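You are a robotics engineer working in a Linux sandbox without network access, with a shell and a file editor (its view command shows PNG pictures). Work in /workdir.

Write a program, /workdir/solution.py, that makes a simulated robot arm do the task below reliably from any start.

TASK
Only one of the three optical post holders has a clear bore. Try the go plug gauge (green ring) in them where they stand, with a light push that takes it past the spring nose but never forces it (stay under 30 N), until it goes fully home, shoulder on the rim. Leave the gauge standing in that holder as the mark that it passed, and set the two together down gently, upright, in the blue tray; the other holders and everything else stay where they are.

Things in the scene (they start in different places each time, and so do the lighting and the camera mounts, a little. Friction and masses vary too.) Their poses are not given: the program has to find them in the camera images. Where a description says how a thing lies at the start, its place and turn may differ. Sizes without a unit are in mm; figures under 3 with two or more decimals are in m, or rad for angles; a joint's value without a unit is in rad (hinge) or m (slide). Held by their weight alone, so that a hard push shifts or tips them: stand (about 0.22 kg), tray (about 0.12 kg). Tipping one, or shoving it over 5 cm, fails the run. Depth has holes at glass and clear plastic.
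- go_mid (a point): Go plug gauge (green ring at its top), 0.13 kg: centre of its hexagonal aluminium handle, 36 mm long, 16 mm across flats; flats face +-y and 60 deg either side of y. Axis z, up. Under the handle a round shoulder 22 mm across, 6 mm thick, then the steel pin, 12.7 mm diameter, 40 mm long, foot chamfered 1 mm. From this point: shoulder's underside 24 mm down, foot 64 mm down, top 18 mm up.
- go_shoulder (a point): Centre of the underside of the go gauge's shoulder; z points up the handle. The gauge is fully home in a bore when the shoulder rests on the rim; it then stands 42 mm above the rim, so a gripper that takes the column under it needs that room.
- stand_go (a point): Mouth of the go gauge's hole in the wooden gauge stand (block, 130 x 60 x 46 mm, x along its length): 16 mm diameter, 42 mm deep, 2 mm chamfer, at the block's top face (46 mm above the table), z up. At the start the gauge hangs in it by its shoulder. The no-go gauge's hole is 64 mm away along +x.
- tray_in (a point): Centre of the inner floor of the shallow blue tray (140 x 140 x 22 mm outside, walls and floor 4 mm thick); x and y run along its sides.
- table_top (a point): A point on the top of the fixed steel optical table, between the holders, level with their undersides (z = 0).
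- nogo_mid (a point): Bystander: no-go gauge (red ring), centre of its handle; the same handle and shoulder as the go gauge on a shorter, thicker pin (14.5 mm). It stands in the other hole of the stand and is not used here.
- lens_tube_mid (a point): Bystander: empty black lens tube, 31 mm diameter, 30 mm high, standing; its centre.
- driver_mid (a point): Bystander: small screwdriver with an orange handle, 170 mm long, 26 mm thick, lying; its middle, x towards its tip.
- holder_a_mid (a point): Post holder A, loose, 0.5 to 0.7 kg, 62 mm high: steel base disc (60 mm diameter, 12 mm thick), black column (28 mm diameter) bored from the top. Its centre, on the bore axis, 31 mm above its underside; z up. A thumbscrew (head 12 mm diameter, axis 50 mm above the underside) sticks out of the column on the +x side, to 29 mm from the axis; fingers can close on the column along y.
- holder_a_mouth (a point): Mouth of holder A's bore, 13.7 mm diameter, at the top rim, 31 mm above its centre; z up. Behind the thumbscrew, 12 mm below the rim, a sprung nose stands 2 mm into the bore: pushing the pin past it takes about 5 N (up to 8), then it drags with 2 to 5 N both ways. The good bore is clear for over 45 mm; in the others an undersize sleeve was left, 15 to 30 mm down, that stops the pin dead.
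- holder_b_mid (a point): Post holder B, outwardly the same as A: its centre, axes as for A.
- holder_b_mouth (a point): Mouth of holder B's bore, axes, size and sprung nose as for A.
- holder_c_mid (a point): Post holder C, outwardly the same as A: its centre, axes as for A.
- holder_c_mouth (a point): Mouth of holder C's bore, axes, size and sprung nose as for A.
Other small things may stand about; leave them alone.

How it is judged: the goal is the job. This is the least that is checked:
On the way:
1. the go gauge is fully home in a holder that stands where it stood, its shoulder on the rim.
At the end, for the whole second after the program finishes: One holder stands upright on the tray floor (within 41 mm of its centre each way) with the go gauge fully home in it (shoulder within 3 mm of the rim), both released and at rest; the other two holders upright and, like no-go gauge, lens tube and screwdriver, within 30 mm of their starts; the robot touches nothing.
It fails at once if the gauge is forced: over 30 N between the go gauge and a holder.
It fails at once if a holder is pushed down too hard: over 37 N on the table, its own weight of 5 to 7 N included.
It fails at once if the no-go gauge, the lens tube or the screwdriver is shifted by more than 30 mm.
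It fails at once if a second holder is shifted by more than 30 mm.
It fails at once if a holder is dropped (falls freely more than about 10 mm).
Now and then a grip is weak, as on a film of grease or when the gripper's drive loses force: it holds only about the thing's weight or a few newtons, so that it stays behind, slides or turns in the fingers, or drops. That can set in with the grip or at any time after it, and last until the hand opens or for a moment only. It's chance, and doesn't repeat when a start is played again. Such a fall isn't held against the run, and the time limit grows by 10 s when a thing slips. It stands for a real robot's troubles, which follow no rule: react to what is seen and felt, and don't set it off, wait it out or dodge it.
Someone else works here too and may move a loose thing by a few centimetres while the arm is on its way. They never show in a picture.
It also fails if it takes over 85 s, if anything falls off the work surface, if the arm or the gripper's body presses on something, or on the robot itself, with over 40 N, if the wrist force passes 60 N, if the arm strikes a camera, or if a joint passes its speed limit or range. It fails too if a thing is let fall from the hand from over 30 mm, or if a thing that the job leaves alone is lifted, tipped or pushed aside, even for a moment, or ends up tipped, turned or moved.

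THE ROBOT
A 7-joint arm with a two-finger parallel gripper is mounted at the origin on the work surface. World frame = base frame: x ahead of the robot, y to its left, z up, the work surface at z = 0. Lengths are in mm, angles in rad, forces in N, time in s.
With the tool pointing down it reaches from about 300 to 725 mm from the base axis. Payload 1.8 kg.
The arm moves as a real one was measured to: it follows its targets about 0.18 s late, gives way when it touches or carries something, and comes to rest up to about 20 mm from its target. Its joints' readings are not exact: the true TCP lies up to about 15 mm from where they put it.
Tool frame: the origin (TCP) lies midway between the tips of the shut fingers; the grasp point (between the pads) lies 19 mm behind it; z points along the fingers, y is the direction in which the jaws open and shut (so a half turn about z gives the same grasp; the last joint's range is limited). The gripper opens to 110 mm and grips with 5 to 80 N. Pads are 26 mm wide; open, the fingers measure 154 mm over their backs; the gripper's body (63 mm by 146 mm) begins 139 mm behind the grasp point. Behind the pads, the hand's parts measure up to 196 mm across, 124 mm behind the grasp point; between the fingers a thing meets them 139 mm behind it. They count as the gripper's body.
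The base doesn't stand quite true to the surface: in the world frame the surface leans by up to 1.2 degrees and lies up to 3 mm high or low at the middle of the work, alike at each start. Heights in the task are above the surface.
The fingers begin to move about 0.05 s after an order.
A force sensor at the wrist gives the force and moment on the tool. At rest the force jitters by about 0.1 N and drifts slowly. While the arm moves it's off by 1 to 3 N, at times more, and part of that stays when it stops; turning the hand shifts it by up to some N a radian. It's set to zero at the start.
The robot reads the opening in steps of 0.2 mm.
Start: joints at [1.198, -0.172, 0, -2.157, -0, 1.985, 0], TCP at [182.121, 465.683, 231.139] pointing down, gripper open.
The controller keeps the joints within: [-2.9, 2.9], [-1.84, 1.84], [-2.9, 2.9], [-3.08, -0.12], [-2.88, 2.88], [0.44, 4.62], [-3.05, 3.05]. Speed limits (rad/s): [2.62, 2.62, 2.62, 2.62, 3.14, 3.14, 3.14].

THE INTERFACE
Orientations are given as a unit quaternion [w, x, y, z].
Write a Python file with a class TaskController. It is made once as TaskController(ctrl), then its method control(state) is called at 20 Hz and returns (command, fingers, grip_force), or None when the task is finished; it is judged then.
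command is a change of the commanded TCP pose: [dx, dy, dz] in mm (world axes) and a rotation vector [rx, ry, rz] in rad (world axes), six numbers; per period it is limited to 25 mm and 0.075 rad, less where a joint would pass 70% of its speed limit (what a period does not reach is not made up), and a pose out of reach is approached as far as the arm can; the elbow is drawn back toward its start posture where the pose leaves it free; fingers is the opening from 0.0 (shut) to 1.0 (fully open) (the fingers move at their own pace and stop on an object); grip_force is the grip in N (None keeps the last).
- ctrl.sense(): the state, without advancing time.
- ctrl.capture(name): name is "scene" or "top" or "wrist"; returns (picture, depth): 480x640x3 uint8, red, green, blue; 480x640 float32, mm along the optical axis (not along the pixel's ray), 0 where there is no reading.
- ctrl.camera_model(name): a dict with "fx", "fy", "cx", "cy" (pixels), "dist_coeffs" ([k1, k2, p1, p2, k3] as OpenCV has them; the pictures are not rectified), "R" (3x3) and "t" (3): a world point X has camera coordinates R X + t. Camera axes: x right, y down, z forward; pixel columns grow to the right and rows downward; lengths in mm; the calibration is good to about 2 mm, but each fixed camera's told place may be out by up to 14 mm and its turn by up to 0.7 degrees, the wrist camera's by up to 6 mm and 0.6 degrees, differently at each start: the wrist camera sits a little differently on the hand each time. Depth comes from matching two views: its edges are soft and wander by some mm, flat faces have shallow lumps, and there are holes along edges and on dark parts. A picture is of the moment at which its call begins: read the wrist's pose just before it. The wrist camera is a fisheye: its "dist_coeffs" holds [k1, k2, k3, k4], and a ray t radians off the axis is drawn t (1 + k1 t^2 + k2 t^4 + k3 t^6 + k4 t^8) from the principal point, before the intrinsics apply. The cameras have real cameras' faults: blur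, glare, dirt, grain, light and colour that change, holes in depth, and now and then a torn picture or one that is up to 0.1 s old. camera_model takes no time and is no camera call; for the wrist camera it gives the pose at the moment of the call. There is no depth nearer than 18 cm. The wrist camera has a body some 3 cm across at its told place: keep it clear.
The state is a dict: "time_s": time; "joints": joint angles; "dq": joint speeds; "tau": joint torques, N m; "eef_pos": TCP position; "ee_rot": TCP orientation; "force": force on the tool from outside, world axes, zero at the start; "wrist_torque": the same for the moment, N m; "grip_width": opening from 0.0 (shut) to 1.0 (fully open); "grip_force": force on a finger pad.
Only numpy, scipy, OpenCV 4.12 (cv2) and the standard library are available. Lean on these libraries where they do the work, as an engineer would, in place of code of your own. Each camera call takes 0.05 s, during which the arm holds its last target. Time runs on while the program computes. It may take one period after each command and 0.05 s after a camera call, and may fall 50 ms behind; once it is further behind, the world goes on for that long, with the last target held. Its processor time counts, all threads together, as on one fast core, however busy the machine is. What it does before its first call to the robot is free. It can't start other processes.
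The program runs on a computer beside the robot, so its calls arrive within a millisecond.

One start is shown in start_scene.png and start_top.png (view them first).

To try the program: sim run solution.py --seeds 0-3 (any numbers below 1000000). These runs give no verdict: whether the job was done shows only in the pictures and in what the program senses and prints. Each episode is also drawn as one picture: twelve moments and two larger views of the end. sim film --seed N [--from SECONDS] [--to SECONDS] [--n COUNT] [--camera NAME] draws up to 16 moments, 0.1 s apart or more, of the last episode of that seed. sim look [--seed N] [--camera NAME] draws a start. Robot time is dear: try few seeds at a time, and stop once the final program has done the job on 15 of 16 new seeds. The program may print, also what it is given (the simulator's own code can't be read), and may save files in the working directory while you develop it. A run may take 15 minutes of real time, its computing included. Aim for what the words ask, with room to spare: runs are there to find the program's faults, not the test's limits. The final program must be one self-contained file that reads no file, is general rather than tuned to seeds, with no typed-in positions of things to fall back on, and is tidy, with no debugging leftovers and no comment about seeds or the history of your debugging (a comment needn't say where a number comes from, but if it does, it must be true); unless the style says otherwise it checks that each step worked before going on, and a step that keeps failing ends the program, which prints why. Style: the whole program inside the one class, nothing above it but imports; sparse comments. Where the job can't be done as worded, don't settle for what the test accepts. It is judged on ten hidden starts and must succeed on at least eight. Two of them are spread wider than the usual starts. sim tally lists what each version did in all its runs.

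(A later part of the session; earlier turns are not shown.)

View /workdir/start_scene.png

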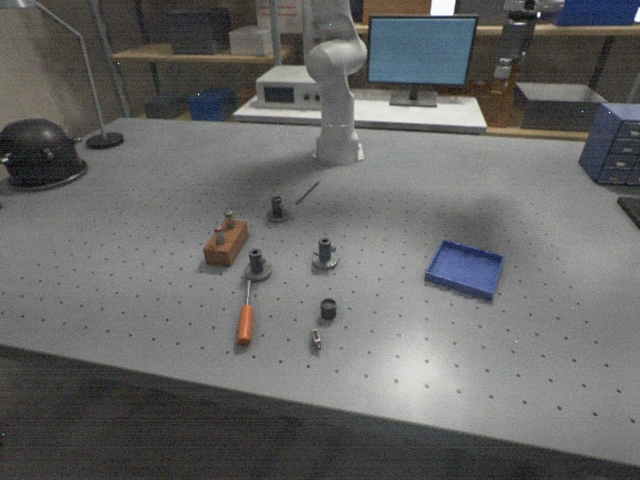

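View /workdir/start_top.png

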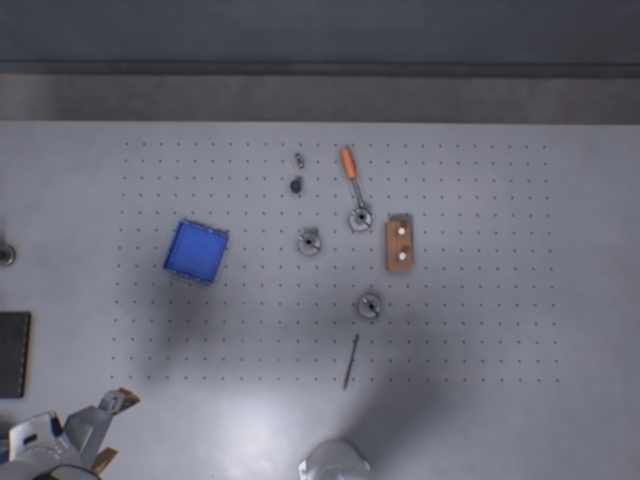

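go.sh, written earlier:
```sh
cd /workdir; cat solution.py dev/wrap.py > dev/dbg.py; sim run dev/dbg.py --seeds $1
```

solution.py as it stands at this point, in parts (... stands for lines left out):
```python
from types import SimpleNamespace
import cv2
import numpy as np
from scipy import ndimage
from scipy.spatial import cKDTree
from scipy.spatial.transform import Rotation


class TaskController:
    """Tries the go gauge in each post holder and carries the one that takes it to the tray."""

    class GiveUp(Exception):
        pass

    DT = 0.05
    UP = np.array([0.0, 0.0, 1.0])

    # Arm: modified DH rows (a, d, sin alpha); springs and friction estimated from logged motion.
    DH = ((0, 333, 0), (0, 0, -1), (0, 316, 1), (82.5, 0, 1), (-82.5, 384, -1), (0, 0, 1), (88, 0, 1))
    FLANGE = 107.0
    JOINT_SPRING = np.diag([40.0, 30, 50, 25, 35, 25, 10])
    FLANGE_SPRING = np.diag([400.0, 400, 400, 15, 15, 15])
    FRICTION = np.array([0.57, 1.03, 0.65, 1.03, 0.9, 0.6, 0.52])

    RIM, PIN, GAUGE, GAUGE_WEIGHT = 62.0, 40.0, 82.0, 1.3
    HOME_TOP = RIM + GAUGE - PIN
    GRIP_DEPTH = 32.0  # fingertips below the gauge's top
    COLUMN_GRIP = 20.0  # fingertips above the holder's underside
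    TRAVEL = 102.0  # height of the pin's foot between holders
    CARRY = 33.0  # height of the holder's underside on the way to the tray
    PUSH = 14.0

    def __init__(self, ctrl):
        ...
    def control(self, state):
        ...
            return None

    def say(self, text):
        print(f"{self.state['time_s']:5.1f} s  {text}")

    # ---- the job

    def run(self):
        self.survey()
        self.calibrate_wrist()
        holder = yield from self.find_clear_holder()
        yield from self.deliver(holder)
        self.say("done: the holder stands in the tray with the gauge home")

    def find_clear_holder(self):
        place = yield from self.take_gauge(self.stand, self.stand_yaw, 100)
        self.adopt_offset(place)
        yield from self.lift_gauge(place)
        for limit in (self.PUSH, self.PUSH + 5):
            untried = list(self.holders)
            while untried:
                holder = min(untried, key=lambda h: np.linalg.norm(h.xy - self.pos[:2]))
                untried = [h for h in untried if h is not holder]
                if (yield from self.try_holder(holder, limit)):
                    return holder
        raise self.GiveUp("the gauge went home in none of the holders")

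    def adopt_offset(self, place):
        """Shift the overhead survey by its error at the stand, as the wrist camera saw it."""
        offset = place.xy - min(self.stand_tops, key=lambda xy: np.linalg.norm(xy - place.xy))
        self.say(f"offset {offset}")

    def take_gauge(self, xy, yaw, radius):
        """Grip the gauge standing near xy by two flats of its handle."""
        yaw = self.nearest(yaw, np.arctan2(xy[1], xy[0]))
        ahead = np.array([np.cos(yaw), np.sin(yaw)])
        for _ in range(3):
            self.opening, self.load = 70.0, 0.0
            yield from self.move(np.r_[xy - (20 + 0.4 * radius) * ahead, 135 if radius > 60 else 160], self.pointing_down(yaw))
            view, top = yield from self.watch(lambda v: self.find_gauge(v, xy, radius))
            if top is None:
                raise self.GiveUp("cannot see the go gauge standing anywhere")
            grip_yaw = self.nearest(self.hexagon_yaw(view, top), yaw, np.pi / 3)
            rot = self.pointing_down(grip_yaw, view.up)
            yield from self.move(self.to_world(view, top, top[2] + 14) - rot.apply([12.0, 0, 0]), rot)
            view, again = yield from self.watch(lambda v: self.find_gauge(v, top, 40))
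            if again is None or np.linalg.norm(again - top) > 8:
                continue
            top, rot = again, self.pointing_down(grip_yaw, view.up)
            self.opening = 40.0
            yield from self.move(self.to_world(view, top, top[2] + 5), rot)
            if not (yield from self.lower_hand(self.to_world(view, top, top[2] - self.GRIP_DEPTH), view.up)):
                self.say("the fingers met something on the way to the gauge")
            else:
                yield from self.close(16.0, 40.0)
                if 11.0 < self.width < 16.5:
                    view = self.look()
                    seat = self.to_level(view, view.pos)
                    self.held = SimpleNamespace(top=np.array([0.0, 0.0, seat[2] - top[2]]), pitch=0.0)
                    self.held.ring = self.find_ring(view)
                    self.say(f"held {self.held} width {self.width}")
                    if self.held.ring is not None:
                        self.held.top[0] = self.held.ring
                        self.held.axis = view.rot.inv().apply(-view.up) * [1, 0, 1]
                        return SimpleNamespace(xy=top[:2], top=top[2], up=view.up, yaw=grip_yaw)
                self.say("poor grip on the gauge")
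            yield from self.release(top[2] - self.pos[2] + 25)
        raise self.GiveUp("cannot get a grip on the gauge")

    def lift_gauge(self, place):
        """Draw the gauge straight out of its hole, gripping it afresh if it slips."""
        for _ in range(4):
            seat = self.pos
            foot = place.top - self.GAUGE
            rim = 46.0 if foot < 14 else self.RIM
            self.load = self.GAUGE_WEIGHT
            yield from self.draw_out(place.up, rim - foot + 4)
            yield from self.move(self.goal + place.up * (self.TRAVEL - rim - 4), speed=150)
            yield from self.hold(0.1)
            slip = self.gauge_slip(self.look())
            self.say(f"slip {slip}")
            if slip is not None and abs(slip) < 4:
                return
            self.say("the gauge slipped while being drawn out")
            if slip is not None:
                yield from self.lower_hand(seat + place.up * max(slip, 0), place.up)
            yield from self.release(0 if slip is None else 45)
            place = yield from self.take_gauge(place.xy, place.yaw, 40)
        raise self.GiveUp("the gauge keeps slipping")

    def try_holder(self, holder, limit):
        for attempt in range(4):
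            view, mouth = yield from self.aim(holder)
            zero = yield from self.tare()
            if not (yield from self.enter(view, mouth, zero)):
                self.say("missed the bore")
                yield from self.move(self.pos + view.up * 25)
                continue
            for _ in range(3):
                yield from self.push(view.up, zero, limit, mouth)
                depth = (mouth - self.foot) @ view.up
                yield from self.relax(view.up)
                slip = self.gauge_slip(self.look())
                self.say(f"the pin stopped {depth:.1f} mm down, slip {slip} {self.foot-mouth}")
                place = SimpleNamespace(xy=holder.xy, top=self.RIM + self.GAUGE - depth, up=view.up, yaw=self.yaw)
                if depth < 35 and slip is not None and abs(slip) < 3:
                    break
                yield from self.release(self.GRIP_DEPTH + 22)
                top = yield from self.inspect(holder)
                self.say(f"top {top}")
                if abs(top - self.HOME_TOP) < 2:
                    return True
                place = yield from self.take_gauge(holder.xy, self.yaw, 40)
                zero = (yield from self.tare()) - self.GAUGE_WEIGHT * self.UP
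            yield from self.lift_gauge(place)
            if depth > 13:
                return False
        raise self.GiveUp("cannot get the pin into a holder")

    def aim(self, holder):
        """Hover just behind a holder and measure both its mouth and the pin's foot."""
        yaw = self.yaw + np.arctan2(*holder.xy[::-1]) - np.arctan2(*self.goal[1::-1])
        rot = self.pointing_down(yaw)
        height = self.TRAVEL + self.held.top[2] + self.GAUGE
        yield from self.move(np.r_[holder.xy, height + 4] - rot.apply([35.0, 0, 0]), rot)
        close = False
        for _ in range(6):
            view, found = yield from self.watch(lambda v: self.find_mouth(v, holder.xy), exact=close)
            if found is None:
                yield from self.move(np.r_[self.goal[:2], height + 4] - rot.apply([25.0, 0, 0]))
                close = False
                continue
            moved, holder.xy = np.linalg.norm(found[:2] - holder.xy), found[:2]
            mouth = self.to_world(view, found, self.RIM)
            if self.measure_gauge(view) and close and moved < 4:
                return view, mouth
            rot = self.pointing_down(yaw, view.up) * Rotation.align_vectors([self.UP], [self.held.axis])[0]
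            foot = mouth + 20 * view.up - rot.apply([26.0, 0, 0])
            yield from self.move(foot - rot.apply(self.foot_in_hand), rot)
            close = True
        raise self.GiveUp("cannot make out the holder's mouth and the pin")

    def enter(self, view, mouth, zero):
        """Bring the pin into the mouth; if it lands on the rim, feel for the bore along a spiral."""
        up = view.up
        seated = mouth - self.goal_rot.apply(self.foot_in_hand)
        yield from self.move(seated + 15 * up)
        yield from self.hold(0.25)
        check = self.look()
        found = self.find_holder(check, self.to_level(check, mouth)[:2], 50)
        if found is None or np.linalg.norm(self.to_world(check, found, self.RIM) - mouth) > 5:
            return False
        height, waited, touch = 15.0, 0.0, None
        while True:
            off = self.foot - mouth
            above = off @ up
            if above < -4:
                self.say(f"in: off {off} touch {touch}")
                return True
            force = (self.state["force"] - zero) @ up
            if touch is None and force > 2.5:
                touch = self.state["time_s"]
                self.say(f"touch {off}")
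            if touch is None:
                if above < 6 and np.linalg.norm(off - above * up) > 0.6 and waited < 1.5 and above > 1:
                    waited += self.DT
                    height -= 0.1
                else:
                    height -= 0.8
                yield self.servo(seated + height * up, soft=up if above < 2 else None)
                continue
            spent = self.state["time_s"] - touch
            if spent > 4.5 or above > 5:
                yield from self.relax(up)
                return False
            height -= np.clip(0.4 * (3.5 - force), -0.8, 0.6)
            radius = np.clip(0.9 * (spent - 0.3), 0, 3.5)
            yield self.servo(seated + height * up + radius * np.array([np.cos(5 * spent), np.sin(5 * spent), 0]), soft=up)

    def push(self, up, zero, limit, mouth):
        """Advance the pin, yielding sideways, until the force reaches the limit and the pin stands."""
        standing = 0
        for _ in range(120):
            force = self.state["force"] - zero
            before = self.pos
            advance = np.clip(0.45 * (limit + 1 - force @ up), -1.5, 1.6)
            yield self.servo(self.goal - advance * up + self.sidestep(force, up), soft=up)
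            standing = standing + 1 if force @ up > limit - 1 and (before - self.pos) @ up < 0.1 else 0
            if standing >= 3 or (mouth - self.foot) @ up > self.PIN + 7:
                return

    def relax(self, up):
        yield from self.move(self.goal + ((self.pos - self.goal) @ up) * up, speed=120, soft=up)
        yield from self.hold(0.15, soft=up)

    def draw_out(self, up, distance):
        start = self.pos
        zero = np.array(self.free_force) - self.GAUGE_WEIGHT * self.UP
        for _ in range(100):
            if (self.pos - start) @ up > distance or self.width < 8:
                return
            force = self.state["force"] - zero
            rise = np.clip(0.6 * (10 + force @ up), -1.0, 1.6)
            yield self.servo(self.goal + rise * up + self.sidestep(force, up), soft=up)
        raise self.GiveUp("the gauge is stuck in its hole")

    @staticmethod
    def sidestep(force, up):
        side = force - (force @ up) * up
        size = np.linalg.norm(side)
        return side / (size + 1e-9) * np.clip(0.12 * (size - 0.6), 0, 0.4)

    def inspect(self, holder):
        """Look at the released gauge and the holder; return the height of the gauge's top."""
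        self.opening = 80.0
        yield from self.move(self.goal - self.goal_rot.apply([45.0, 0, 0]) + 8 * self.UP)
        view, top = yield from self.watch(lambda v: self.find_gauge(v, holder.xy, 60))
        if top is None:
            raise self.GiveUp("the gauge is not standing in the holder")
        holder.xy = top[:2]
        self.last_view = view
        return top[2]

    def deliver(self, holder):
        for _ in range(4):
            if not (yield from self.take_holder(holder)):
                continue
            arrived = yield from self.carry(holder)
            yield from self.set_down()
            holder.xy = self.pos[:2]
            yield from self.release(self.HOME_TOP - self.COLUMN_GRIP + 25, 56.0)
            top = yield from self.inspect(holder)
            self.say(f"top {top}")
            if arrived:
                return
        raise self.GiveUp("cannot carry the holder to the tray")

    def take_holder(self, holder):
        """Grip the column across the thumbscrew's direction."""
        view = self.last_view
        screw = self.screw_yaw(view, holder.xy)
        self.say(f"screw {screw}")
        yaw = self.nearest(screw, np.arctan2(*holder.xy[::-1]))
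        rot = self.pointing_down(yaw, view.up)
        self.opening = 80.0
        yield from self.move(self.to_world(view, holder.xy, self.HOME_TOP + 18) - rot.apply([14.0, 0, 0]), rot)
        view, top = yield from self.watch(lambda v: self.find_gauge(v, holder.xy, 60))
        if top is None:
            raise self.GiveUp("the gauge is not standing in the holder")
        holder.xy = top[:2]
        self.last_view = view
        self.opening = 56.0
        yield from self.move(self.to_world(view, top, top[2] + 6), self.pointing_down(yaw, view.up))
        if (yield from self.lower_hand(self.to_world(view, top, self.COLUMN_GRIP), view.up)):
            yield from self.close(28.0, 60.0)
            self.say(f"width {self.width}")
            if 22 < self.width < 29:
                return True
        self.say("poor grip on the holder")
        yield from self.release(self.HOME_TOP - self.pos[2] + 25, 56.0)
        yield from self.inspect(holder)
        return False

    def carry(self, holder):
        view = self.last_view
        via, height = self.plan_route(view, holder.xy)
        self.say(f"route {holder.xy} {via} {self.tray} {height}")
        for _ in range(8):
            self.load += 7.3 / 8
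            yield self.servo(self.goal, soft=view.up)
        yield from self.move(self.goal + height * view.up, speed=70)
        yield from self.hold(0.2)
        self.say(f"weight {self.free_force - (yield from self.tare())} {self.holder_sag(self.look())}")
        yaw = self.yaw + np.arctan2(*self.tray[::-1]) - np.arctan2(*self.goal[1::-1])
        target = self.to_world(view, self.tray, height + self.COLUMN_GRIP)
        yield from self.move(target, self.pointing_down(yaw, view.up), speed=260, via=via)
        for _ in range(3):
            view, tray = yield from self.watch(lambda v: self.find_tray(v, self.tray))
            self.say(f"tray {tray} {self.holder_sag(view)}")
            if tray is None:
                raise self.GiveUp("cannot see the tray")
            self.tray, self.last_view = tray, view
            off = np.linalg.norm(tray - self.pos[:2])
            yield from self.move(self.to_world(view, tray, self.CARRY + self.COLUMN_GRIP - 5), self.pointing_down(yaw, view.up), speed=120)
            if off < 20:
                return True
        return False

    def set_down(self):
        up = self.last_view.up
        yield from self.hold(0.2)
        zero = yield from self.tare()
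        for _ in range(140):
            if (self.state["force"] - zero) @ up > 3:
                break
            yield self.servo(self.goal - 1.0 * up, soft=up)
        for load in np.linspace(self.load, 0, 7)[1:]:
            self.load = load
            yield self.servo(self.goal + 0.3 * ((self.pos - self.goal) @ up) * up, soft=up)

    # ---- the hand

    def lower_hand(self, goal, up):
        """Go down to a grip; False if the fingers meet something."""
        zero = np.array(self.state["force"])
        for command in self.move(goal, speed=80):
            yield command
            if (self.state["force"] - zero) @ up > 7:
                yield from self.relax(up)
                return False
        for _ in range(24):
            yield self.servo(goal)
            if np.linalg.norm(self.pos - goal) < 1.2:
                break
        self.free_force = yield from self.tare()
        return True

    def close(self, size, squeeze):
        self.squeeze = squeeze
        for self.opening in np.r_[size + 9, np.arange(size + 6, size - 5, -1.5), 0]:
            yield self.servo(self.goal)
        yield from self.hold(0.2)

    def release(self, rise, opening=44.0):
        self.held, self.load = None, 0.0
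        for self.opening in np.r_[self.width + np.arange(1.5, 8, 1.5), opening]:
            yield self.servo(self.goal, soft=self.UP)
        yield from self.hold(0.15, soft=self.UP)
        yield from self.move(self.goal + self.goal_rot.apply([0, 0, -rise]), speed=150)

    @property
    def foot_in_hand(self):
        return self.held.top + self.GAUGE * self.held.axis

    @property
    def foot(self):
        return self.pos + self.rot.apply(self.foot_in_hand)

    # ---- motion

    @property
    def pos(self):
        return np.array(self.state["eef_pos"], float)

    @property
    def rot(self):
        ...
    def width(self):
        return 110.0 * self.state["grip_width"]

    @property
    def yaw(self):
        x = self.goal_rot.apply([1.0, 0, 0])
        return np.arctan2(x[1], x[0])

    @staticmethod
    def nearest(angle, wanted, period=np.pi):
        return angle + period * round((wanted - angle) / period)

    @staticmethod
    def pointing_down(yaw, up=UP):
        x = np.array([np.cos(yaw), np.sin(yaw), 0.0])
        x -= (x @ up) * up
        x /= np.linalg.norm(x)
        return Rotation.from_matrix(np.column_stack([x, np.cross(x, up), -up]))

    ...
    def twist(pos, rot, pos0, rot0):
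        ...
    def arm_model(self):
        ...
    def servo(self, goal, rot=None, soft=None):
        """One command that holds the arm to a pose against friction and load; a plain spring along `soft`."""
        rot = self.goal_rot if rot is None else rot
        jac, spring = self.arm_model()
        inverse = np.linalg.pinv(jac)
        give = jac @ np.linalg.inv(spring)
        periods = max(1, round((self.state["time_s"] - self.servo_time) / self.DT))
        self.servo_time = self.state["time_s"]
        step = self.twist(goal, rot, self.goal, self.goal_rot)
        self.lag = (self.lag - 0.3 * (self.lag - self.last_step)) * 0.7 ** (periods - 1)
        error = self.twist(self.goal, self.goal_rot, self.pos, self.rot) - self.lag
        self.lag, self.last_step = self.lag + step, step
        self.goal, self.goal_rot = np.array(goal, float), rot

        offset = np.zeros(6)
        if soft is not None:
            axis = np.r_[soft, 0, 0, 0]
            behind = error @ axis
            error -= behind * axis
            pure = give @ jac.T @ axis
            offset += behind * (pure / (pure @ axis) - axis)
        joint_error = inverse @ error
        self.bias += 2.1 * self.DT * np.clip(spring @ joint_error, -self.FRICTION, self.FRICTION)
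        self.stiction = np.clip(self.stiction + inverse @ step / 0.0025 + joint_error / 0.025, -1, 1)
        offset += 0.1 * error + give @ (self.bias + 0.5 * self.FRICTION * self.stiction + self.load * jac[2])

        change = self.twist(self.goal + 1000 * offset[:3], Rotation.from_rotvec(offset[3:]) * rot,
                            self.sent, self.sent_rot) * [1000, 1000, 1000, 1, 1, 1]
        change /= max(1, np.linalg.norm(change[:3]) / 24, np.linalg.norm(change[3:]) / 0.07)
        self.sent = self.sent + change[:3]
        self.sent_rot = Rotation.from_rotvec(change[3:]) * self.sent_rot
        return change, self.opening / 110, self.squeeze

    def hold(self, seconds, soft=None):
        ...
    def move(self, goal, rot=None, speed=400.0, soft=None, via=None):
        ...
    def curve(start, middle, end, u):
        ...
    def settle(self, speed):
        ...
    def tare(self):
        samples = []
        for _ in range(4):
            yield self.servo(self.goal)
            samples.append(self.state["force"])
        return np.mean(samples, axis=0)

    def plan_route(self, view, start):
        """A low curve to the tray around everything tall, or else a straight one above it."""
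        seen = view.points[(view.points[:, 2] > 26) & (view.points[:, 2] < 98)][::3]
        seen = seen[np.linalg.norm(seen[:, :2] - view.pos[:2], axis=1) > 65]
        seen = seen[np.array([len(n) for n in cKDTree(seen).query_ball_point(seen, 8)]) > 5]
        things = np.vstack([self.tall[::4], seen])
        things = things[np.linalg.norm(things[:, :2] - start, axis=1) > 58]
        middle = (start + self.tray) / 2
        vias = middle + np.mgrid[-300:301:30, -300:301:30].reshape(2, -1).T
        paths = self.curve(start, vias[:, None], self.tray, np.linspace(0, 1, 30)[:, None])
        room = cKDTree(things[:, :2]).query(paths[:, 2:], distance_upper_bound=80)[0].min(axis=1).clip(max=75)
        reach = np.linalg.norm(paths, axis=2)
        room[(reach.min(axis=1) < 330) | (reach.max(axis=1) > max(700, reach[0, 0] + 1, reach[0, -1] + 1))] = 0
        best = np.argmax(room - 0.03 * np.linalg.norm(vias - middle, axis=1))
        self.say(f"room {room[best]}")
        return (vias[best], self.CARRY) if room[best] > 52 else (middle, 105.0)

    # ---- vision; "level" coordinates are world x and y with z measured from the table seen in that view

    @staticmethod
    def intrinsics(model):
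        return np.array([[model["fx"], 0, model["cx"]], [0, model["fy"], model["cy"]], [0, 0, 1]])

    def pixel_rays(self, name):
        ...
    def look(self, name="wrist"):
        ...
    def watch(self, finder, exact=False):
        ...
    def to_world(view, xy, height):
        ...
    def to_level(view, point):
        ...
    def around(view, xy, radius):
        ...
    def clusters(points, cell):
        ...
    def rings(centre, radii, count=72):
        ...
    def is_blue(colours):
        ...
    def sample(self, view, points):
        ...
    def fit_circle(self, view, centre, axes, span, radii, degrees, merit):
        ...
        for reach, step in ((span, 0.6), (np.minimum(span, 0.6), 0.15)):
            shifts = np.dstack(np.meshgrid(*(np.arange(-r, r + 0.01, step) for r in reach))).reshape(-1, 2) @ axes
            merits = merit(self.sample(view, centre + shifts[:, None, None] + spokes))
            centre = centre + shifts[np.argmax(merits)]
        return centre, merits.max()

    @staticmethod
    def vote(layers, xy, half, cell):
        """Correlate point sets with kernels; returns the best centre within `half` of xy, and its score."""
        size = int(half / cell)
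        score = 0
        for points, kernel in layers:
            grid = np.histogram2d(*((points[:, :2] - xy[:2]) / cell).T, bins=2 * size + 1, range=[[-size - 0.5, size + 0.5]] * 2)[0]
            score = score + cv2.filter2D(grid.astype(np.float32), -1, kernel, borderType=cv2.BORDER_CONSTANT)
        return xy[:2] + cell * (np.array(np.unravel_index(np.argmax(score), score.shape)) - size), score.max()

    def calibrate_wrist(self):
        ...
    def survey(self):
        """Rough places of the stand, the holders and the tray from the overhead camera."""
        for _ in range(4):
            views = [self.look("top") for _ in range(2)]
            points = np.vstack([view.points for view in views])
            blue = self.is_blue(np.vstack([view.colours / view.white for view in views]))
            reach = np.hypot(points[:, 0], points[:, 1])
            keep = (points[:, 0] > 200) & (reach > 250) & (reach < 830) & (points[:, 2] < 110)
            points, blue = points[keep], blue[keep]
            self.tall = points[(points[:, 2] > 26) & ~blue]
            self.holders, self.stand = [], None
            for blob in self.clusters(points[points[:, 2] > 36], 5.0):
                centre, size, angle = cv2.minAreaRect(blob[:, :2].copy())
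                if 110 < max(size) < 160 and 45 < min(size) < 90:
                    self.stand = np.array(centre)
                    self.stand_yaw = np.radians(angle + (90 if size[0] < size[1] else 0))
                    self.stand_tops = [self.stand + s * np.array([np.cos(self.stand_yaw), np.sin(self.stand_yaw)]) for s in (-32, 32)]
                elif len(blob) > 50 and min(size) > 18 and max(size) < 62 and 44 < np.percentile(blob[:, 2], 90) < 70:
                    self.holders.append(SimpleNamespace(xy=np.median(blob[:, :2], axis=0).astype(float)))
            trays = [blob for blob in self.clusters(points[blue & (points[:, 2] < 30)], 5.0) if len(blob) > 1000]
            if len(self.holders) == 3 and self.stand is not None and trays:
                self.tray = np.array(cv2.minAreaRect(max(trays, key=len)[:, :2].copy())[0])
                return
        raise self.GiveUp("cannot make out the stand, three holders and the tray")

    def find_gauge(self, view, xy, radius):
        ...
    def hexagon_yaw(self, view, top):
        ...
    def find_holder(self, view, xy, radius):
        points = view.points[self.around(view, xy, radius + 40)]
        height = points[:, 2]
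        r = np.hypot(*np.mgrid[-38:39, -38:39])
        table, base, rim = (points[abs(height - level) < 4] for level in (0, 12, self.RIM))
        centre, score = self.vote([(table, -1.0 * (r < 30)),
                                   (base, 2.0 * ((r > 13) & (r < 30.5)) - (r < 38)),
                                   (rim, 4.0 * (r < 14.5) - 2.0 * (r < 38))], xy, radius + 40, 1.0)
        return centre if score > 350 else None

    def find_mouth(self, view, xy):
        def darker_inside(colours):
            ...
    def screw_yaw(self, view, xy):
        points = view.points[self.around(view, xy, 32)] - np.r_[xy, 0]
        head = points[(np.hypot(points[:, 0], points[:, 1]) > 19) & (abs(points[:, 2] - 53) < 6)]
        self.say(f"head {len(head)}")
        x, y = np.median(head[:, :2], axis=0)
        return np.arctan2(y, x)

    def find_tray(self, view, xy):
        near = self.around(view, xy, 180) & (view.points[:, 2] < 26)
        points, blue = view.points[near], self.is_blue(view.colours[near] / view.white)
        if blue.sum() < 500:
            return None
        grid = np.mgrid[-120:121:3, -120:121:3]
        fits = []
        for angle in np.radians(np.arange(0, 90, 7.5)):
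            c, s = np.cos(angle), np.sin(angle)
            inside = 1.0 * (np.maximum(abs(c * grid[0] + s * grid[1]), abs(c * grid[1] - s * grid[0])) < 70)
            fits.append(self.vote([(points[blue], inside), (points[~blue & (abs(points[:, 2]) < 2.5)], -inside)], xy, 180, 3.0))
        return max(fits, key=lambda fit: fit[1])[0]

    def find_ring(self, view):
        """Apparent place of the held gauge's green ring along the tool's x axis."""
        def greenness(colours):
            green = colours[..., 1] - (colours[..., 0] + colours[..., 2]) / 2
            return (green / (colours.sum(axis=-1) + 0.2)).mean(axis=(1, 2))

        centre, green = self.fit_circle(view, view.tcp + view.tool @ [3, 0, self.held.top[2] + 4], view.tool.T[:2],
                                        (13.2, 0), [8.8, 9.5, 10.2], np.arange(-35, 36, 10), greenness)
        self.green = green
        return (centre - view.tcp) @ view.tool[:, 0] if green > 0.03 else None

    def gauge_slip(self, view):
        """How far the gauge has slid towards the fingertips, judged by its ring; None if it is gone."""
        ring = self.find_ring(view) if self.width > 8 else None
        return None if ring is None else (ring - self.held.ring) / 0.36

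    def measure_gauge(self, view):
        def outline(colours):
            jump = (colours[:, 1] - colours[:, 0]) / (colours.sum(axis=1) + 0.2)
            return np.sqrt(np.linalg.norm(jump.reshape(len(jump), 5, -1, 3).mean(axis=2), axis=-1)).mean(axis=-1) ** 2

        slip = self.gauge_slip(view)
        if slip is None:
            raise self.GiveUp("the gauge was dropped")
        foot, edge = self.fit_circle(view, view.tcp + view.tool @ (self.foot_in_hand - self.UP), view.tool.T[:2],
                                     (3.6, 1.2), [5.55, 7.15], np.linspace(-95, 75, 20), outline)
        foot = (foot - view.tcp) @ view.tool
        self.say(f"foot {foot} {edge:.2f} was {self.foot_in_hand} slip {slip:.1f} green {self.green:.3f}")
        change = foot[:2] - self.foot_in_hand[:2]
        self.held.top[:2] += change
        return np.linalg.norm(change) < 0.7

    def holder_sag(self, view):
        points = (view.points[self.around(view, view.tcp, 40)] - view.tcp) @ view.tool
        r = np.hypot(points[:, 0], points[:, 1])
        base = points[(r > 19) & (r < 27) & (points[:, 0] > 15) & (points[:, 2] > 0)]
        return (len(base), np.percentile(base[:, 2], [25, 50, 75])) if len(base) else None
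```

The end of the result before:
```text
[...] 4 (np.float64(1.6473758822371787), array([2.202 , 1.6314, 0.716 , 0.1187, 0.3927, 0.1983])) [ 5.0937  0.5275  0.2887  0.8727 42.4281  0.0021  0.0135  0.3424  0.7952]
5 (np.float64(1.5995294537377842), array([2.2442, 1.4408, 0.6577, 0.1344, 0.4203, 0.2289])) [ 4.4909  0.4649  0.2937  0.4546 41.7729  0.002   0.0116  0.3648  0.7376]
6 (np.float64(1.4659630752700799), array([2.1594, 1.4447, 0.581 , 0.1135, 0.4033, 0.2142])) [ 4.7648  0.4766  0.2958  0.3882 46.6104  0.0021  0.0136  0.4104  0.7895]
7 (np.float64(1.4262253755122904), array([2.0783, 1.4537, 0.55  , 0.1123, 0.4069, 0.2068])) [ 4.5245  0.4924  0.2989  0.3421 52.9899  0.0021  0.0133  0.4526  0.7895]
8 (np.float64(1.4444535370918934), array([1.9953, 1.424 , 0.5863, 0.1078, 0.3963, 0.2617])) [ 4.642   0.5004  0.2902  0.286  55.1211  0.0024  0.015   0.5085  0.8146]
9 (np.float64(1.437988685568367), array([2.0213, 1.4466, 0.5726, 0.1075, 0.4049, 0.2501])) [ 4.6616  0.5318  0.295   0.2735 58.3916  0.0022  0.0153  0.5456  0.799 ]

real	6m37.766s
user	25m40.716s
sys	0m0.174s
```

```bash
cd /workdir; python3 - <<'E'
s=open('dev/soltune.py').read()
s=s.replace("        P=self.P\n","").replace("P[0] * (step - self.last_step) * smooth * [1,1,1,P[1],P[1],P[1]]","(step - self.last_step) * self.INERTIA * smooth").replace("P[2]","0.3")
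s=s.replace("        self.bias += P[3] / (1 + P[4]*np.linalg.norm(self.lag[:3])) * self.DT *","        learning = 0.8 * self.DT / (1 + 45 * np.linalg.norm(self.lag[:3]))\n        self.bias += learning *")
s=s.replace("P[5]","0.0022").replace("P[6]","0.014").replace("P[7]","0.4").replace("P[8]","0.78")
s=s.replace("0.6, 0.52])\n","0.6, 0.52])\n    INERTIA = np.array([4.6, 4.6, 4.6, 2.3, 2.3, 2.3])  # mass over stiffness, in periods squared\n")
s=s.replace("""    class GiveUp(Exception):
        pass
""","""    class GiveUp(Exception):
        pass

    class Slipped(Exception):
        pass
""")
i=s.index("    def run(self)");j=s.index("    # ---- motion")
s=s[:i]+'''    def run(self):
        self.survey()
        self.calibrate_wrist()
        yield from self.visit_stand()
        holder = yield from self.find_clear_holder()
        yield from self.deliver(holder)
        self.say("done: the holder stands in the tray with the gauge home")

    def visit_stand(self):
        """Find the go gauge, and correct the overhead survey by its error at the stand."""
        yaw = self.nearest(self.stand_yaw, self.azimuth(self.stand))
        rot = self.pointing_down(yaw)
        self.opening = 80.0
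        yield from self.move(np.r_[self.stand, 135] - rot.apply([65.0, 0, 0]), rot)
        view, top = yield from self.watch(lambda v: self.find_gauge(v, self.stand, 125))
        if top is None:
            raise self.GiveUp("cannot see the go gauge in the stand")
        points = view.points[self.around(view, top, 110)]
        block = max(self.clusters(points[abs(points[:, 2] - self.STAND) < 3], 4.0), key=len)
        offset = np.array(cv2.minAreaRect(block[:, :2].copy())[0]) - self.stand
        self.say(f"offset {offset}")
        for holder in self.holders:
            holder.xy += offset
        self.tray += offset
        self.clutter[:, :2] += offset
        self.view, self.gauge, self.gauge_yaw = view, top, yaw

    def find_clear_holder(self):
        for _ in range(12):
            try:
                if self.held is None:
                    yield from self.take_gauge()
                holder = next((h for h in self.holders if np.linalg.norm(h.xy - self.gauge[:2]) < 15), None)
                if holder is None or holder.refusals > min(h.refusals for h in self.holders):
                    yield from self.lift_gauge(self.STAND if holder is None else self.RIM)
                    holder = min(self.holders, key=lambda h: (h.refusals, np.linalg.norm(h.xy - self.pos[:2])))
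                    if holder.refusals > 1:
                        raise self.GiveUp("the gauge goes home in none of the holders")
                    yield from self.insert(holder)
                if (yield from self.try_bore(holder)):
                    return holder
            except self.Slipped as reason:
                self.say(str(reason))
                yield from self.let_go_and_look()
        raise self.GiveUp("the gauge keeps slipping")

    def take_gauge(self):
        """Grip the standing gauge by two flats of its handle."""
        for _ in range(4):
            yaw = self.nearest(self.hexagon_yaw(self.view, self.gauge), self.gauge_yaw, np.pi / 3)
            if (yield from self.reach_down(yaw, 40.0, self.GRIP_DEPTH)) and (yield from self.close(16.0, 40.0)):
                view = self.look()
                self.held = SimpleNamespace(top=view.tcp[2] - self.gauge[2], axis=-view.tool[2] * [1, 0, 1],
                                            slip=0.0, evidence=0.0)
                self.held.ring = self.find_ring(view)
                self.say(f"held {self.held} width {self.width}")
                if self.held.ring is not None:
                    self.held.foot = np.array([self.held.ring, 0, self.held.top]) + self.GAUGE * self.held.axis
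                    return
            self.say("poor grip on the gauge")
            yield from self.let_go_and_look()
        raise self.GiveUp("cannot get a grip on the gauge")

    def lift_gauge(self, rim):
        """Draw the gauge straight out of its hole; if it slides in the fingers, put it back."""
        up, seat = self.view.up, self.pos
        zero = self.free_force - self.GAUGE_WEIGHT * self.UP
        self.load = self.GAUGE_WEIGHT
        for _ in range(100):
            if self.to_level(self.view, self.foot)[2] > rim - 2:
                break
            force = self.state["force"] - zero
            rise = np.clip(0.6 * (10 + force @ up), -1.0, 1.8)
            yield self.servo(self.goal + rise * up + self.sidestep(force, up), soft=up)
        else:
            raise self.GiveUp("the gauge is stuck in its hole")
        slip = self.gauge_slip()
        if abs(slip) > 6:
            yield from self.lower_hand(seat + max(slip, 0) * up, up)
            raise self.Slipped("the gauge slid while being drawn out")
        height = self.to_level(self.view, self.foot + self.goal - self.pos)[2]
        yield from self.move(self.goal + (self.TRAVEL - height) * up)

    def insert(self, holder):
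        yaw = self.yaw + self.azimuth(holder.xy) - self.azimuth(self.goal)
        for _ in range(4):
            mouth = yield from self.aim(holder, yaw)
            if (yield from self.enter(mouth)):
                self.gauge_yaw = yaw
                return
            self.say("missed the bore")
            yield from self.move(self.pos + 30 * self.view.up)
        raise self.GiveUp("cannot get the pin into a holder")

    def aim(self, holder, yaw):
        """Hover just behind a holder and measure both its mouth and the pin's foot."""
        def sight(view):
            self.track_foot(view)
            return self.find_mouth(view, holder.xy)

        back, height, near = 36.0, self.TRAVEL, False
        for _ in range(6):
            rot = self.pointing_down(yaw, self.view.up) * Rotation.align_vectors([self.UP], [self.held.axis])[0]
            yield from self.move(self.to_world(self.view, holder.xy, height) - rot.apply(self.held.foot + [back, 0, 0]), rot)
            self.view, found = yield from self.watch(sight, exact=near)
            if found is None:
                back, height, near = back + 20, self.TRAVEL, False
                continue
            moved, holder.xy = np.linalg.norm(found[:2] - holder.xy), found[:2]
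            self.say(f"foot {self.held.foot} slip {self.held.slip:.1f} moved {moved:.1f} green {self.green:.3f} edge {self.edge:.2f}")
            if near and moved < 5:
                return self.to_world(self.view, found, self.RIM)
            back, height, near = 25.0, self.RIM + 21, True
        raise self.GiveUp("cannot make out the holder's mouth")

    def enter(self, mouth):
        """Bring the pin into the mouth; if it lands on the rim, feel for the bore along a spiral."""
        up = self.view.up
        seated = mouth - self.goal_rot.apply(self.held.foot)
        yield from self.move(seated + 14 * up)
        zero = yield from self.tare()
        self.free_force = zero + self.GAUGE_WEIGHT * self.UP
        view = self.look()
        found = self.find_holder(view, self.to_level(view, mouth), 40)
        if found is None or np.linalg.norm(self.to_world(view, found, self.RIM) - mouth) > 5:
            return False
        self.dbg_mouth = mouth
        height, waited, touch = 14.0, 0.0, None
        for _ in range(200):
            off = self.foot - mouth
            above, force = off @ up, (self.state["force"] - zero) @ up
            if above < -5:
                self.say(f"in: off {self.rot.inv().apply(off)} touch {touch} mouth {mouth}")
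                return True
            if touch is None and force > 2.5:
                touch = self.state["time_s"]
                self.say(f"touch {self.rot.inv().apply(off)}")
            if touch is None:
                unsteady = 1 < above < 6 and np.linalg.norm(off - above * up) > 0.6 and waited < 1.5
                waited += self.DT * unsteady
                height -= 0.1 if unsteady else 0.8
                yield self.servo(seated + height * up, soft=up if above < 2 else None)
                continue
            spent = self.state["time_s"] - touch
            if spent > 4.5 or above > 5:
                break
            height -= np.clip(0.4 * (3.5 - force), -0.8, 0.6)
            swing = np.clip(1.0 * (spent - 0.2), 0, 3.5) * np.array([np.cos(5 * spent), np.sin(5 * spent), 0])
            yield self.servo(seated + height * up + swing, soft=up)
        yield from self.relax(up)
        return False

    def try_bore(self, holder):
        """Push lightly; True once the released gauge is seen to stand fully home."""
        up = self.view.up
        yield from self.push(self.PUSH + 5 * holder.refusals)
        depth = self.RIM - self.to_level(self.view, self.foot)[2]
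        self.gauge = np.r_[holder.xy, self.RIM + self.GAUGE - depth]
        yield from self.relax(up)
        slip = self.gauge_slip()
        self.say(f"the pin stopped {depth:.1f} mm down, slip {slip:.1f} {self.rot.inv().apply(self.foot - self.dbg_mouth)}")
        if abs(slip) > 3 or abs(self.held.slip) > 3:
            raise self.Slipped("the gauge has slid in the fingers")
        if depth < self.PIN - 4:
            holder.refusals += 1
            return False
        yield from self.let_go_and_look()
        holder.xy = self.gauge[:2]
        return abs(self.gauge[2] - self.HOME_TOP) < 2.5

    def push(self, limit):
        """Advance the pin, yielding sideways, until the force reaches the limit and the pin stands."""
        up, zero = self.view.up, self.free_force - self.GAUGE_WEIGHT * self.UP
        standing = 0
        for _ in range(120):
            force, before = self.state["force"] - zero, self.pos
            advance = np.clip(0.5 * (limit + 1.5 - force @ up), -1.5, 1.6)
            yield self.servo(self.goal - advance * up + self.sidestep(force, up), soft=up)
            standing = standing + 1 if force @ up > limit - 1 and (before - self.pos) @ up < 0.1 else 0
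            if standing >= 3 or self.to_level(self.view, self.foot)[2] < self.RIM - self.PIN - 8:
                return

    @staticmethod
    def sidestep(force, up):
        side = force - (force @ up) * up
        size = np.linalg.norm(side)
        return side / (size + 1e-9) * np.clip(0.12 * (size - 0.6), 0, 0.4)

    def deliver(self, holder):
        for _ in range(5):
            yaw = self.nearest(self.screw_yaw(self.view, self.gauge), self.azimuth(self.gauge))
            if (yield from self.reach_down(yaw, 56.0, self.HOME_TOP - self.COLUMN_GRIP)) and (yield from self.close(28.0, 60.0)):
                yield from self.carry()
                yield from self.set_down()
                self.gauge = np.r_[self.to_level(self.view, self.pos)[:2], self.HOME_TOP + self.TRAY_FLOOR]
            else:
                self.say("poor grip on the holder")
            yield from self.let_go_and_look()
            holder.xy = self.gauge[:2]
            tray = self.find_tray(self.view, self.tray)
            self.say(f"gauge {self.gauge} tray {tray}")
            if tray is not None and np.linalg.norm(tray - holder.xy) < 30:
                if abs(self.gauge[2] - self.HOME_TOP - self.TRAY_FLOOR) > 2.5:
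                    raise self.GiveUp("the holder is in the tray, but the gauge's top is not at its proper height")
                return
        raise self.GiveUp("cannot carry the holder to the tray")

    def carry(self):
        """Take the holder to just above the tray's middle; stops early if it slides in the fingers."""
        via, height = self.plan_route()
        self.say(f"route {self.gauge} {via} {self.tray} {height}")
        for self.load in np.linspace(0, self.HOLDER_WEIGHT, 7)[1:]:
            yield self.servo(self.goal, soft=self.view.up)
        yield from self.move(self.goal + height * self.view.up, speed=80)
        yield from self.hold(0.1)
        sag = self.holder_sag(self.look())
        self.say(f"sag {sag}")
        if sag > 6:
            return self.say("the holder stayed behind")
        yaw = self.yaw + self.azimuth(self.tray) - self.azimuth(self.goal)
        target = self.to_world(self.view, self.tray, height + self.COLUMN_GRIP)
        for count, command in enumerate(self.move(target, self.pointing_down(yaw, self.view.up), speed=240, via=via)):
            yield command
            unloaded = (self.state["force"] - self.free_force)[2] > -2 or self.state["grip_force"] < 20
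            if (unloaded or count % 8 == 7) and np.linalg.norm(self.pos[:2] - self.tray) > 135:
                view = self.look()
                if self.holder_sag(view) > 6 or self.state["grip_force"] < 20:
                    self.view = view
                    return self.say("the holder is sliding in the fingers")
        for _ in range(3):
            self.view, tray = yield from self.watch(lambda v: self.find_tray(v, self.tray))
            self.say(f"tray {tray} {self.holder_sag(self.view)}")
            if tray is None:
                return self.say("cannot see the tray")
            self.tray, off = tray, np.linalg.norm(tray - self.pos[:2])
            height = self.COLUMN_GRIP + (self.CARRY if off > 22 else 18)
            yield from self.move(self.to_world(self.view, tray, height), self.pointing_down(yaw, self.view.up), speed=150)
            if off < 22:
                return

    def set_down(self):
        up = self.view.up
        yield from self.hold(0.15)
        for _ in range(140):
            if (self.state["force"] - self.free_force) @ up > -3:
                break
            clear = self.to_level(self.view, self.goal)[2] - self.COLUMN_GRIP
            yield self.servo(self.goal - np.clip(0.08 * clear, 0.9, 3.0) * up, soft=up)
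        for self.load in np.linspace(self.load, 0, 7)[1:]:
            yield self.servo(self.goal + 0.3 * ((self.pos - self.goal) @ up) * up, soft=up)

    # ---- the hand

    def reach_down(self, yaw, opening, depth):
        """Look again from close by, then lower the fingertips around the gauge to `depth` below its top."""
        self.opening = 80.0
        for _ in range(3):
            rot, before = self.pointing_down(yaw, self.view.up), self.gauge
            yield from self.move(self.to_world(self.view, before, before[2] + 16) - rot.apply([14.0, 0, 0]), rot)
            self.view, self.gauge = yield from self.watch(lambda v: self.find_gauge(v, before, 55))
            if self.gauge is None:
                self.gauge = before
            elif np.linalg.norm(self.gauge - before) < 8:
                self.opening = opening
                above = self.to_world(self.view, self.gauge, self.gauge[2] + 4)
                yield from self.move(above, self.pointing_down(yaw, self.view.up))
                return (yield from self.lower_hand(above - (depth + 4) * self.view.up, self.view.up))
        return False

    def lower_hand(self, goal, up):
        """Go down to a grip; False if the fingers meet something."""
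        zero = np.array(self.state["force"])
        for command in self.move(goal, speed=90):
            yield command
            if (self.state["force"] - zero) @ up > 7:
                yield from self.relax(up)
                return False
        for _ in range(20):
            yield self.servo(goal)
            if np.linalg.norm(self.pos - goal) < 1.3:
                break
        self.free_force = yield from self.tare()
        return True

    def close(self, size, squeeze):
        """Close gently on a thing `size` wide; True if it is there and firmly held."""
        self.squeeze = squeeze
        for self.opening in np.r_[size + 9, np.arange(size + 6, size - 5, -1.5), 0]:
            yield self.servo(self.goal)
        yield from self.hold(0.2)
        self.say(f"width {self.width:.1f} {self.state['grip_force']:.1f}")
        return size - 6 < self.width < size + 1 and self.state["grip_force"] > 0.5 * squeeze

    def relax(self, up):
        yield from self.move(self.goal + ((self.pos - self.goal) @ up) * up, soft=up)
        yield from self.hold(0.1, soft=up)

    def let_go_and_look(self):
        """Open, rise clear and find the gauge where it now stands."""
        self.held, self.load = None, 0.0
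        for self.opening in np.r_[self.width + np.arange(1.5, 8, 1.5), max(self.width + 26, 44)]:
            yield self.servo(self.goal, soft=self.UP)
        yield from self.hold(0.1, soft=self.UP)
        rise = max(self.gauge[2] + 24 - self.to_level(self.view, self.goal)[2], 0)
        yield from self.move(self.goal + rise * self.view.up, speed=170)
        self.opening = 80.0
        for back in (45.0, 25.0):
            yield from self.move(self.goal - self.goal_rot.apply([back, 0, 10]))
            self.view, top = yield from self.watch(lambda v: self.find_gauge(v, self.gauge, 70))
            if top is not None:
                self.gauge = top
                return self.say(f"top {top}")
        raise self.GiveUp("the gauge has fallen over")

    @property
    def foot(self):
        return self.pos + self.rot.apply(self.held.foot)

'''+s[j:]
s=s.replace("    HOME_TOP = RIM","    STAND, TRAY_FLOOR, HOLDER_WEIGHT = 46.0, 4.0, 7.3\n    HOME_TOP = RIM")
s=s.replace('''    @staticmethod
    def nearest(''','''    @staticmethod
    def azimuth(point):
        return np.arctan2(point[1], point[0])

    @staticmethod
    def nearest(''')
s=s.replace("""        rot = self.goal_rot if rot is None else rot
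        jac,""","""        if self.held is not None and self.width < 8:
            raise self.Slipped("the gauge has left the fingers")
        rot = self.goal_rot if rot is None else rot
        jac,""")
i=s.index("    def plan_route");j=s.index("    # ---- vision")
s=s[:i]+'''    def plan_route(self):
        """A low curve to the tray around the other things, or else a straight one above them."""
        view, start = self.view, self.gauge[:2]
        raised = (view.points[:, 2] > 7) & (view.points[:, 2] < 98) & self.around(view, (start + self.tray) / 2, 450)
        seen = view.points[raised][~self.is_blue(view.colours[raised] / view.white)][::2]
        seen = seen[cKDTree(seen).query(seen, k=[6])[0][:, 0] < 7]
        things = np.vstack([self.clutter[::4], seen])
        things = things[(np.linalg.norm(things[:, :2] - start, axis=1) > 55) & (np.linalg.norm(things[:, :2] - self.tray, axis=1) > 70)]
        middle = (start + self.tray) / 2
        vias = middle + np.mgrid[-300:301:40, -300:301:40].reshape(2, -1).T
        paths = self.curve(start, vias[:, None], self.tray, np.linspace(0, 1, 30)[1:, None])
        room, low_room = (cKDTree(points[:, :2]).query(paths, distance_upper_bound=80)[0].min(axis=1).clip(max=most)
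                          for points, most in ((things[things[:, 2] > 25], 75), (things, 50)))
        reach = np.linalg.norm(paths, axis=2)
        ends = np.linalg.norm([start, self.tray], axis=1)
        room[(reach.min(axis=1) < min(350, *ends - 2)) | (reach.max(axis=1) > max(690, *ends + 2))] = 0
        best = np.argmax(room + 0.3 * low_room - 0.03 * np.linalg.norm(vias - middle, axis=1))
        self.say(f"room {room[best]} {low_room[best]}")
        return (vias[best], self.CARRY) if room[best] > 48 else (middle, 105.0)

'''+s[j:]
s=s.replace("self.tall = points[(points[:, 2] > 26) & ~blue]","self.clutter = points[(points[:, 2] > 20) & ~blue]")
s=s.replace("""                    self.stand_tops = [self.stand + s * np.array([np.cos(self.stand_yaw), np.sin(self.stand_yaw)]) for s in (-32, 32)]
""","").replace(".astype(float)))",".astype(float), refusals=0))")
s=s.replace("""    def vote(layers, xy, half, cell):
        \"\"\"Correlate point sets with kernels; returns the best centre within `half` of xy, and its score.\"\"\"
        size = int(half / cell)
""","""    def vote(layers, xy, radius, cell):
        \"\"\"Correlate point sets with kernels; returns the best centre within `radius` of xy, and its score.\"\"\"
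        size = int(radius / cell) + len(layers[0][1]) // 2
""").replace("""        return xy[:2] + cell * (np""","""        score[cell * np.hypot(*np.mgrid[-size:size + 1, -size:size + 1]) > radius] = -np.inf
        return xy[:2] + cell * (np""").replace("xy, radius + 40, 1.0)","xy, radius, 1.0)").replace("xy, 180, 3.0))","xy, 80, 3.0))").replace("np.mgrid[-120:121:3, -120:121:3]","np.mgrid[-99:100:3, -99:100:3]")
s=s.replace("around(view, xy, 32)] - np.r_[xy, 0]","around(view, xy, 32)] - np.r_[xy[:2], 0]")
i=s.index("    def find_ring")
s=s[:i]+'''    def find_ring(self, view):
        """Apparent place of the held gauge's green ring along the tool's x axis."""
        def greenness(colours):
            green = colours[..., 1] - (colours[..., 0] + colours[..., 2]) / 2
            return (green / (colours.sum(axis=-1) + 0.2)).mean(axis=(1, 2))

        centre, green = self.fit_circle(view, view.tcp + view.tool @ [3, 0, self.held.top + 4], view.tool.T[:2],
                                        (13.2, 0), [8.8, 9.5, 10.2], np.arange(-35, 36, 10), greenness)
        self.green = green
        return (centre - view.tcp) @ view.tool[:, 0] if green > 0.03 else None

    def gauge_slip(self, view=None):
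        """How far the gauge has slid towards the fingertips, judged by its ring; news is confirmed."""
        slips = []
        for _ in range(3):
            ring = self.find_ring(view or self.look())
            view = None
            if ring is not None:
                slips.append((ring - self.held.ring) / 0.38)
                if abs(slips[-1] - self.held.slip) < 2:
                    return self.held.slip
        if len(slips) < 2:
            raise self.Slipped("the gauge's ring is out of sight")
        return np.median(slips)

    def track_foot(self, view):
        """Update the foot's place in the hand from the pin's outline, pooled over recent pictures."""
        held = self.held
        slip = self.gauge_slip(view)
        if slip != held.slip:
            held.foot[2] += slip - held.slip
            held.slip, held.evidence = slip, 0.0
        expected = np.array([held.ring, 0, held.top + slip]) + self.GAUGE * held.axis
        shifts = np.mgrid[-4:4.01:0.2, -1.2:1.21:0.3, -1:0].reshape(3, -1).T
        angles = np.radians(np.linspace(-95, 75, 20))
        spokes = np.multiply.outer([5.55, 7.15], np.c_[np.cos(angles), np.sin(angles), 0 * angles])
        colours = self.sample(view, view.tcp + (expected + shifts[:, None, None] + spokes) @ view.tool.T)
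        jump = (colours[:, 1] - colours[:, 0]) / (colours.sum(axis=1) + 0.2)
        edge = np.sqrt(np.linalg.norm(jump.reshape(len(jump), 5, -1, 3).mean(axis=2), axis=-1)).mean(axis=-1) ** 2
        held.evidence = 0.85 * held.evidence + edge
        self.edge = edge.max()
        held.foot[:2] = (expected + shifts[np.argmax(held.evidence * (1 - 0.02 * shifts[:, 0] ** 2))])[:2]

    def holder_sag(self, view):
        """How far the holder has slid down in the fingers, from the depth of its base."""
        points = (view.points[self.around(view, view.tcp, 40)] - view.tcp) @ view.tool
        r = np.hypot(points[:, 0], points[:, 1])
        base = points[(r > 19) & (r < 28) & (points[:, 0] > 15) & (points[:, 2] > 0), 2]
        return np.percentile(base, 30) - (self.COLUMN_GRIP - 12) if len(base) > 30 else 0.0
'''
open('solution.py','w').write(s)
E
sh dev/go.sh 1-4
```

```text
seed 1: ran (41.12 s, 0.52 s of it while the program computed)
  peaks (forces smoothed over 0.04 s; joint_speed as a share of its limit): {'wrist_N': 14.54, 'joint_speed': 0.38}
  printed:
      0.3 s  shift [3.03 3.5  2.51]
      2.9 s  offset [ 26.2  -26.92]
      6.5 s  width 13.7 40.0
      6.5 s  held namespace(top=np.float64(-31.871687693104107), axis=array([0., 0., 1.]), slip=0.0, evidence=0.0, ring=np.float64(-2.549999999999972)) width 13.687782805429865
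     10.2 s  foot [-2.63  0.   50.13] slip 0.0 moved 8.6 green 0.140 edge 0.67
     11.3 s  foot [-2.63  0.   50.13] slip 0.0 moved 0.5 green 0.135 edge 0.77
     13.4 s  in: off [-0.4  -0.03  5.01] touch None mouth [572.71  84.98  65.47]
     16.0 s  the pin stopped 43.6 mm down, slip -5.1 [-1.91  0.79 43.  ]
     16.0 s  the gauge has slid in the fingers
     18.2 s  top [572.36  83.42 103.38]
     21.5 s  width 12.7 40.0
     21.5 s  held namespace(top=np.float64(-32.060908833997686), axis=array([-0., -0.,  1.]), slip=0.0, evidence=0.0, ring=np.float64(-2.250000000000057)) width 12.692307692307693
     23.0 s  the pin stopped 41.7 mm down, slip 0.0 [-3.79  1.78 41.45]
     25.2 s  top [571.37  83.3  103.33]
     25.2 s  head 66
     29.4 s  width 24.4 60.0
     29.4 s  room 74.82875555006045 50.0
     29.4 s  route [570.34  83.47 103.41] [ 572.87 -204.96] [ 455.41 -453.38] 33.0
     30.5 s  sag -0.014742109330994069
     34.7 s  tray [ 443.41 -447.38] 0.06207720154445262
     39.7 s  top [ 441.19 -449.17  107.21]
     39.7 s  gauge [ 441.19 -449.17  107.21] tray [ 440.41 -450.38]
     39.7 s  done: the holder stands in the tray with the gauge home
    key 7528
seed 2: ran (44.77 s, 0.67 s of it while the program computed)
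  peaks (forces smoothed over 0.04 s; joint_speed as a share of its limit): {'wrist_N': 14.49, 'joint_speed': 0.47}; upsets: ['tray was moved 19 mm at 35.0 s']
  printed:
      0.3 s  shift [ 4.36 -1.74 -1.82]
      4.0 s  offset [-12.3 -16.5]
      7.5 s  width 13.7 40.0
      7.5 s  held namespace(top=np.float64(-33.68505923530721), axis=array([ 0.01, -0.  ,  1.  ]), slip=0.0, evidence=0.0, ring=np.float64(-0.15000000000001257)) width 13.687782805429865
     11.0 s  foot [-0.    0.3  48.31] slip 0.0 moved 6.2 green 0.114 edge 0.36
     12.1 s  foot [-0.    0.3  48.31] slip 0.0 moved 0.5 green 0.118 edge 0.39
     14.4 s  in: off [ 0.19 -0.43  5.44] touch None mouth [ 519.42 -122.51   68.91]
     16.4 s  the pin stopped 29.1 mm down, slip 0.0 [-0.08 -2.46 28.67]
     19.4 s  foot [-0.    0.3  48.31] slip 0.0 moved 13.3 green 0.128 edge 0.38
     20.5 s  foot [-0.    0.3  48.31] slip 0.0 moved 0.7 green 0.127 edge 0.20
     22.7 s  in: off [-0.04 -0.01  5.09] touch None mouth [461.73  22.31  67.74]
     25.1 s  the pin stopped 41.1 mm down, slip 0.0 [ 0.02 -2.1  40.79]
     27.3 s  top [461.25  20.27 103.59]
     27.3 s  head 72
     32.4 s  width 25.4 59.9
     32.4 s  room 75.0 50.0
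     32.4 s  route [462.13  19.84 103.55] [470.41 186.64] [518.69 393.44] 33.0
     33.5 s  sag 0.8233990381493079
     37.0 s  tray [551.69 393.44] 0.6285928571585977
     38.4 s  tray [551.69 393.44] 0.7136855169523884
     43.3 s  top [551.29 393.92 107.63]
     43.3 s  gauge [551.29 393.92 107.63] tray [551.69 390.44]
     43.3 s  done: the holder stands in the tray with the gauge home
    key 1578
seed 3: ran (42.94 s, 0.89 s of it while the program computed)
  peaks (forces smoothed over 0.04 s; joint_speed as a share of its limit): {'wrist_N': 14.32, 'joint_speed': 0.39}; upsets: ['tray was moved 25 mm at 32.4 s']
  printed:
      0.3 s  shift [ 0.27 -0.63  2.5 ]
      2.9 s  offset [11.69  3.14]
      6.2 s  width 15.2 4.7
      6.2 s  poor grip on the gauge
      8.3 s  top [527.08 253.47  87.81]
     11.7 s  width 12.7 40.0
     11.7 s  held namespace(top=np.float64(-32.267984286752224), axis=array([-0., -0.,  1.]), slip=0.0, evidence=0.0, ring=np.float64(-2.8499999999999455)) width 12.692307692307693
     15.4 s  foot [-3.19  0.   49.73] slip 0.0 moved 11.1 green 0.145 edge 0.55
     17.2 s  foot [-2.99 -0.3  49.73] slip 0.0 moved 0.7 green 0.143 edge 0.49
     19.6 s  in: off [-0.43  0.27  5.35] touch None mouth [654.13  44.57  66.24]
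     22.0 s  the pin stopped 41.7 mm down, slip 0.0 [-1.66  0.83 41.05]
     24.2 s  top [655.52  42.34 103.85]
     24.2 s  head 47
     29.6 s  width 24.4 60.0
     29.6 s  room 75.0 50.0
     29.6 s  route [653.18  43.05 103.63] [ 321.03 -109.29] [ 428.88 -381.63] 33.0
     30.6 s  sag -1.2744154364024487
     35.4 s  tray [ 407.88 -360.63] -1.1961526599071926
     36.7 s  tray [ 407.88 -357.63] -1.448170342055553
     41.2 s  top [ 406.04 -359.66  107.62]
     41.2 s  gauge [ 406.04 -359.66  107.62] tray [ 404.88 -360.63]
     41.2 s  done: the holder stands in the tray with the gauge home
    key 5120
seed 4: ran (45.29 s, 0.54 s of it while the program computed)
  peaks (forces smoothed over 0.04 s; joint_speed as a share of its limit): {'wrist_N': 14.25, 'joint_speed': 0.5}
  printed:
      0.2 s  shift [-0.06 -0.26 -4.61]
      4.8 s  offset [  8.28 -19.27]
      9.0 s  width 13.7 40.0
      9.0 s  held namespace(top=np.float64(-32.9965828691577), axis=array([-0.,  0.,  1.]), slip=0.0, evidence=0.0, ring=np.float64(-1.0499999999999239)) width 13.687782805429865
     12.7 s  foot [-0.47  0.   49.  ] slip 0.0 moved 6.8 green 0.132 edge 0.48
     14.1 s  foot [-0.47  0.   49.  ] slip 0.0 moved 0.7 green 0.115 edge 0.47
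     16.4 s  in: off [ 0.17 -0.32  5.67] touch None mouth [499.13 -47.61  65.07]
     18.3 s  the pin stopped 28.1 mm down, slip 0.0 [ 0.05 -2.04 27.68]
     21.4 s  foot [-0.47  0.   49.  ] slip 0.0 moved 8.2 green 0.122 edge 0.26
     22.6 s  foot [-0.47  0.   49.  ] slip 0.0 moved 0.5 green 0.122 edge 0.27
     24.9 s  in: off [0.03 0.13 5.8 ] touch None mouth [649.24  83.74  63.12]
     27.4 s  the pin stopped 39.9 mm down, slip 0.0 [ 1.55 -1.11 39.39]
     29.6 s  top [649.39  82.44 104.1 ]
     29.6 s  head 62
     33.8 s  width 25.6 60.0
     33.8 s  room 75.0 50.0
     33.8 s  route [649.12  83.35 103.98] [390.61 136.85] [492.1  390.35] 33.0
     34.8 s  sag -1.5194174648319834
     38.6 s  tray [495.1  396.35] -1.4022527588651093
     43.8 s  top [497.07 394.68 108.01]
     43.8 s  gauge [497.07 394.68 108.01] tray [498.1  393.35]
     43.8 s  done: the holder stands in the tray with the gauge home
    key 8148
seed 1 drawn, picture: /workdir/pics/film_27_1.png
seed 2 drawn, picture: /workdir/pics/film_27_2.png
seed 3 drawn, picture: /workdir/pics/film_27_3.png
seed 4 drawn, picture: /workdir/pics/film_27_4.png
4 run
```

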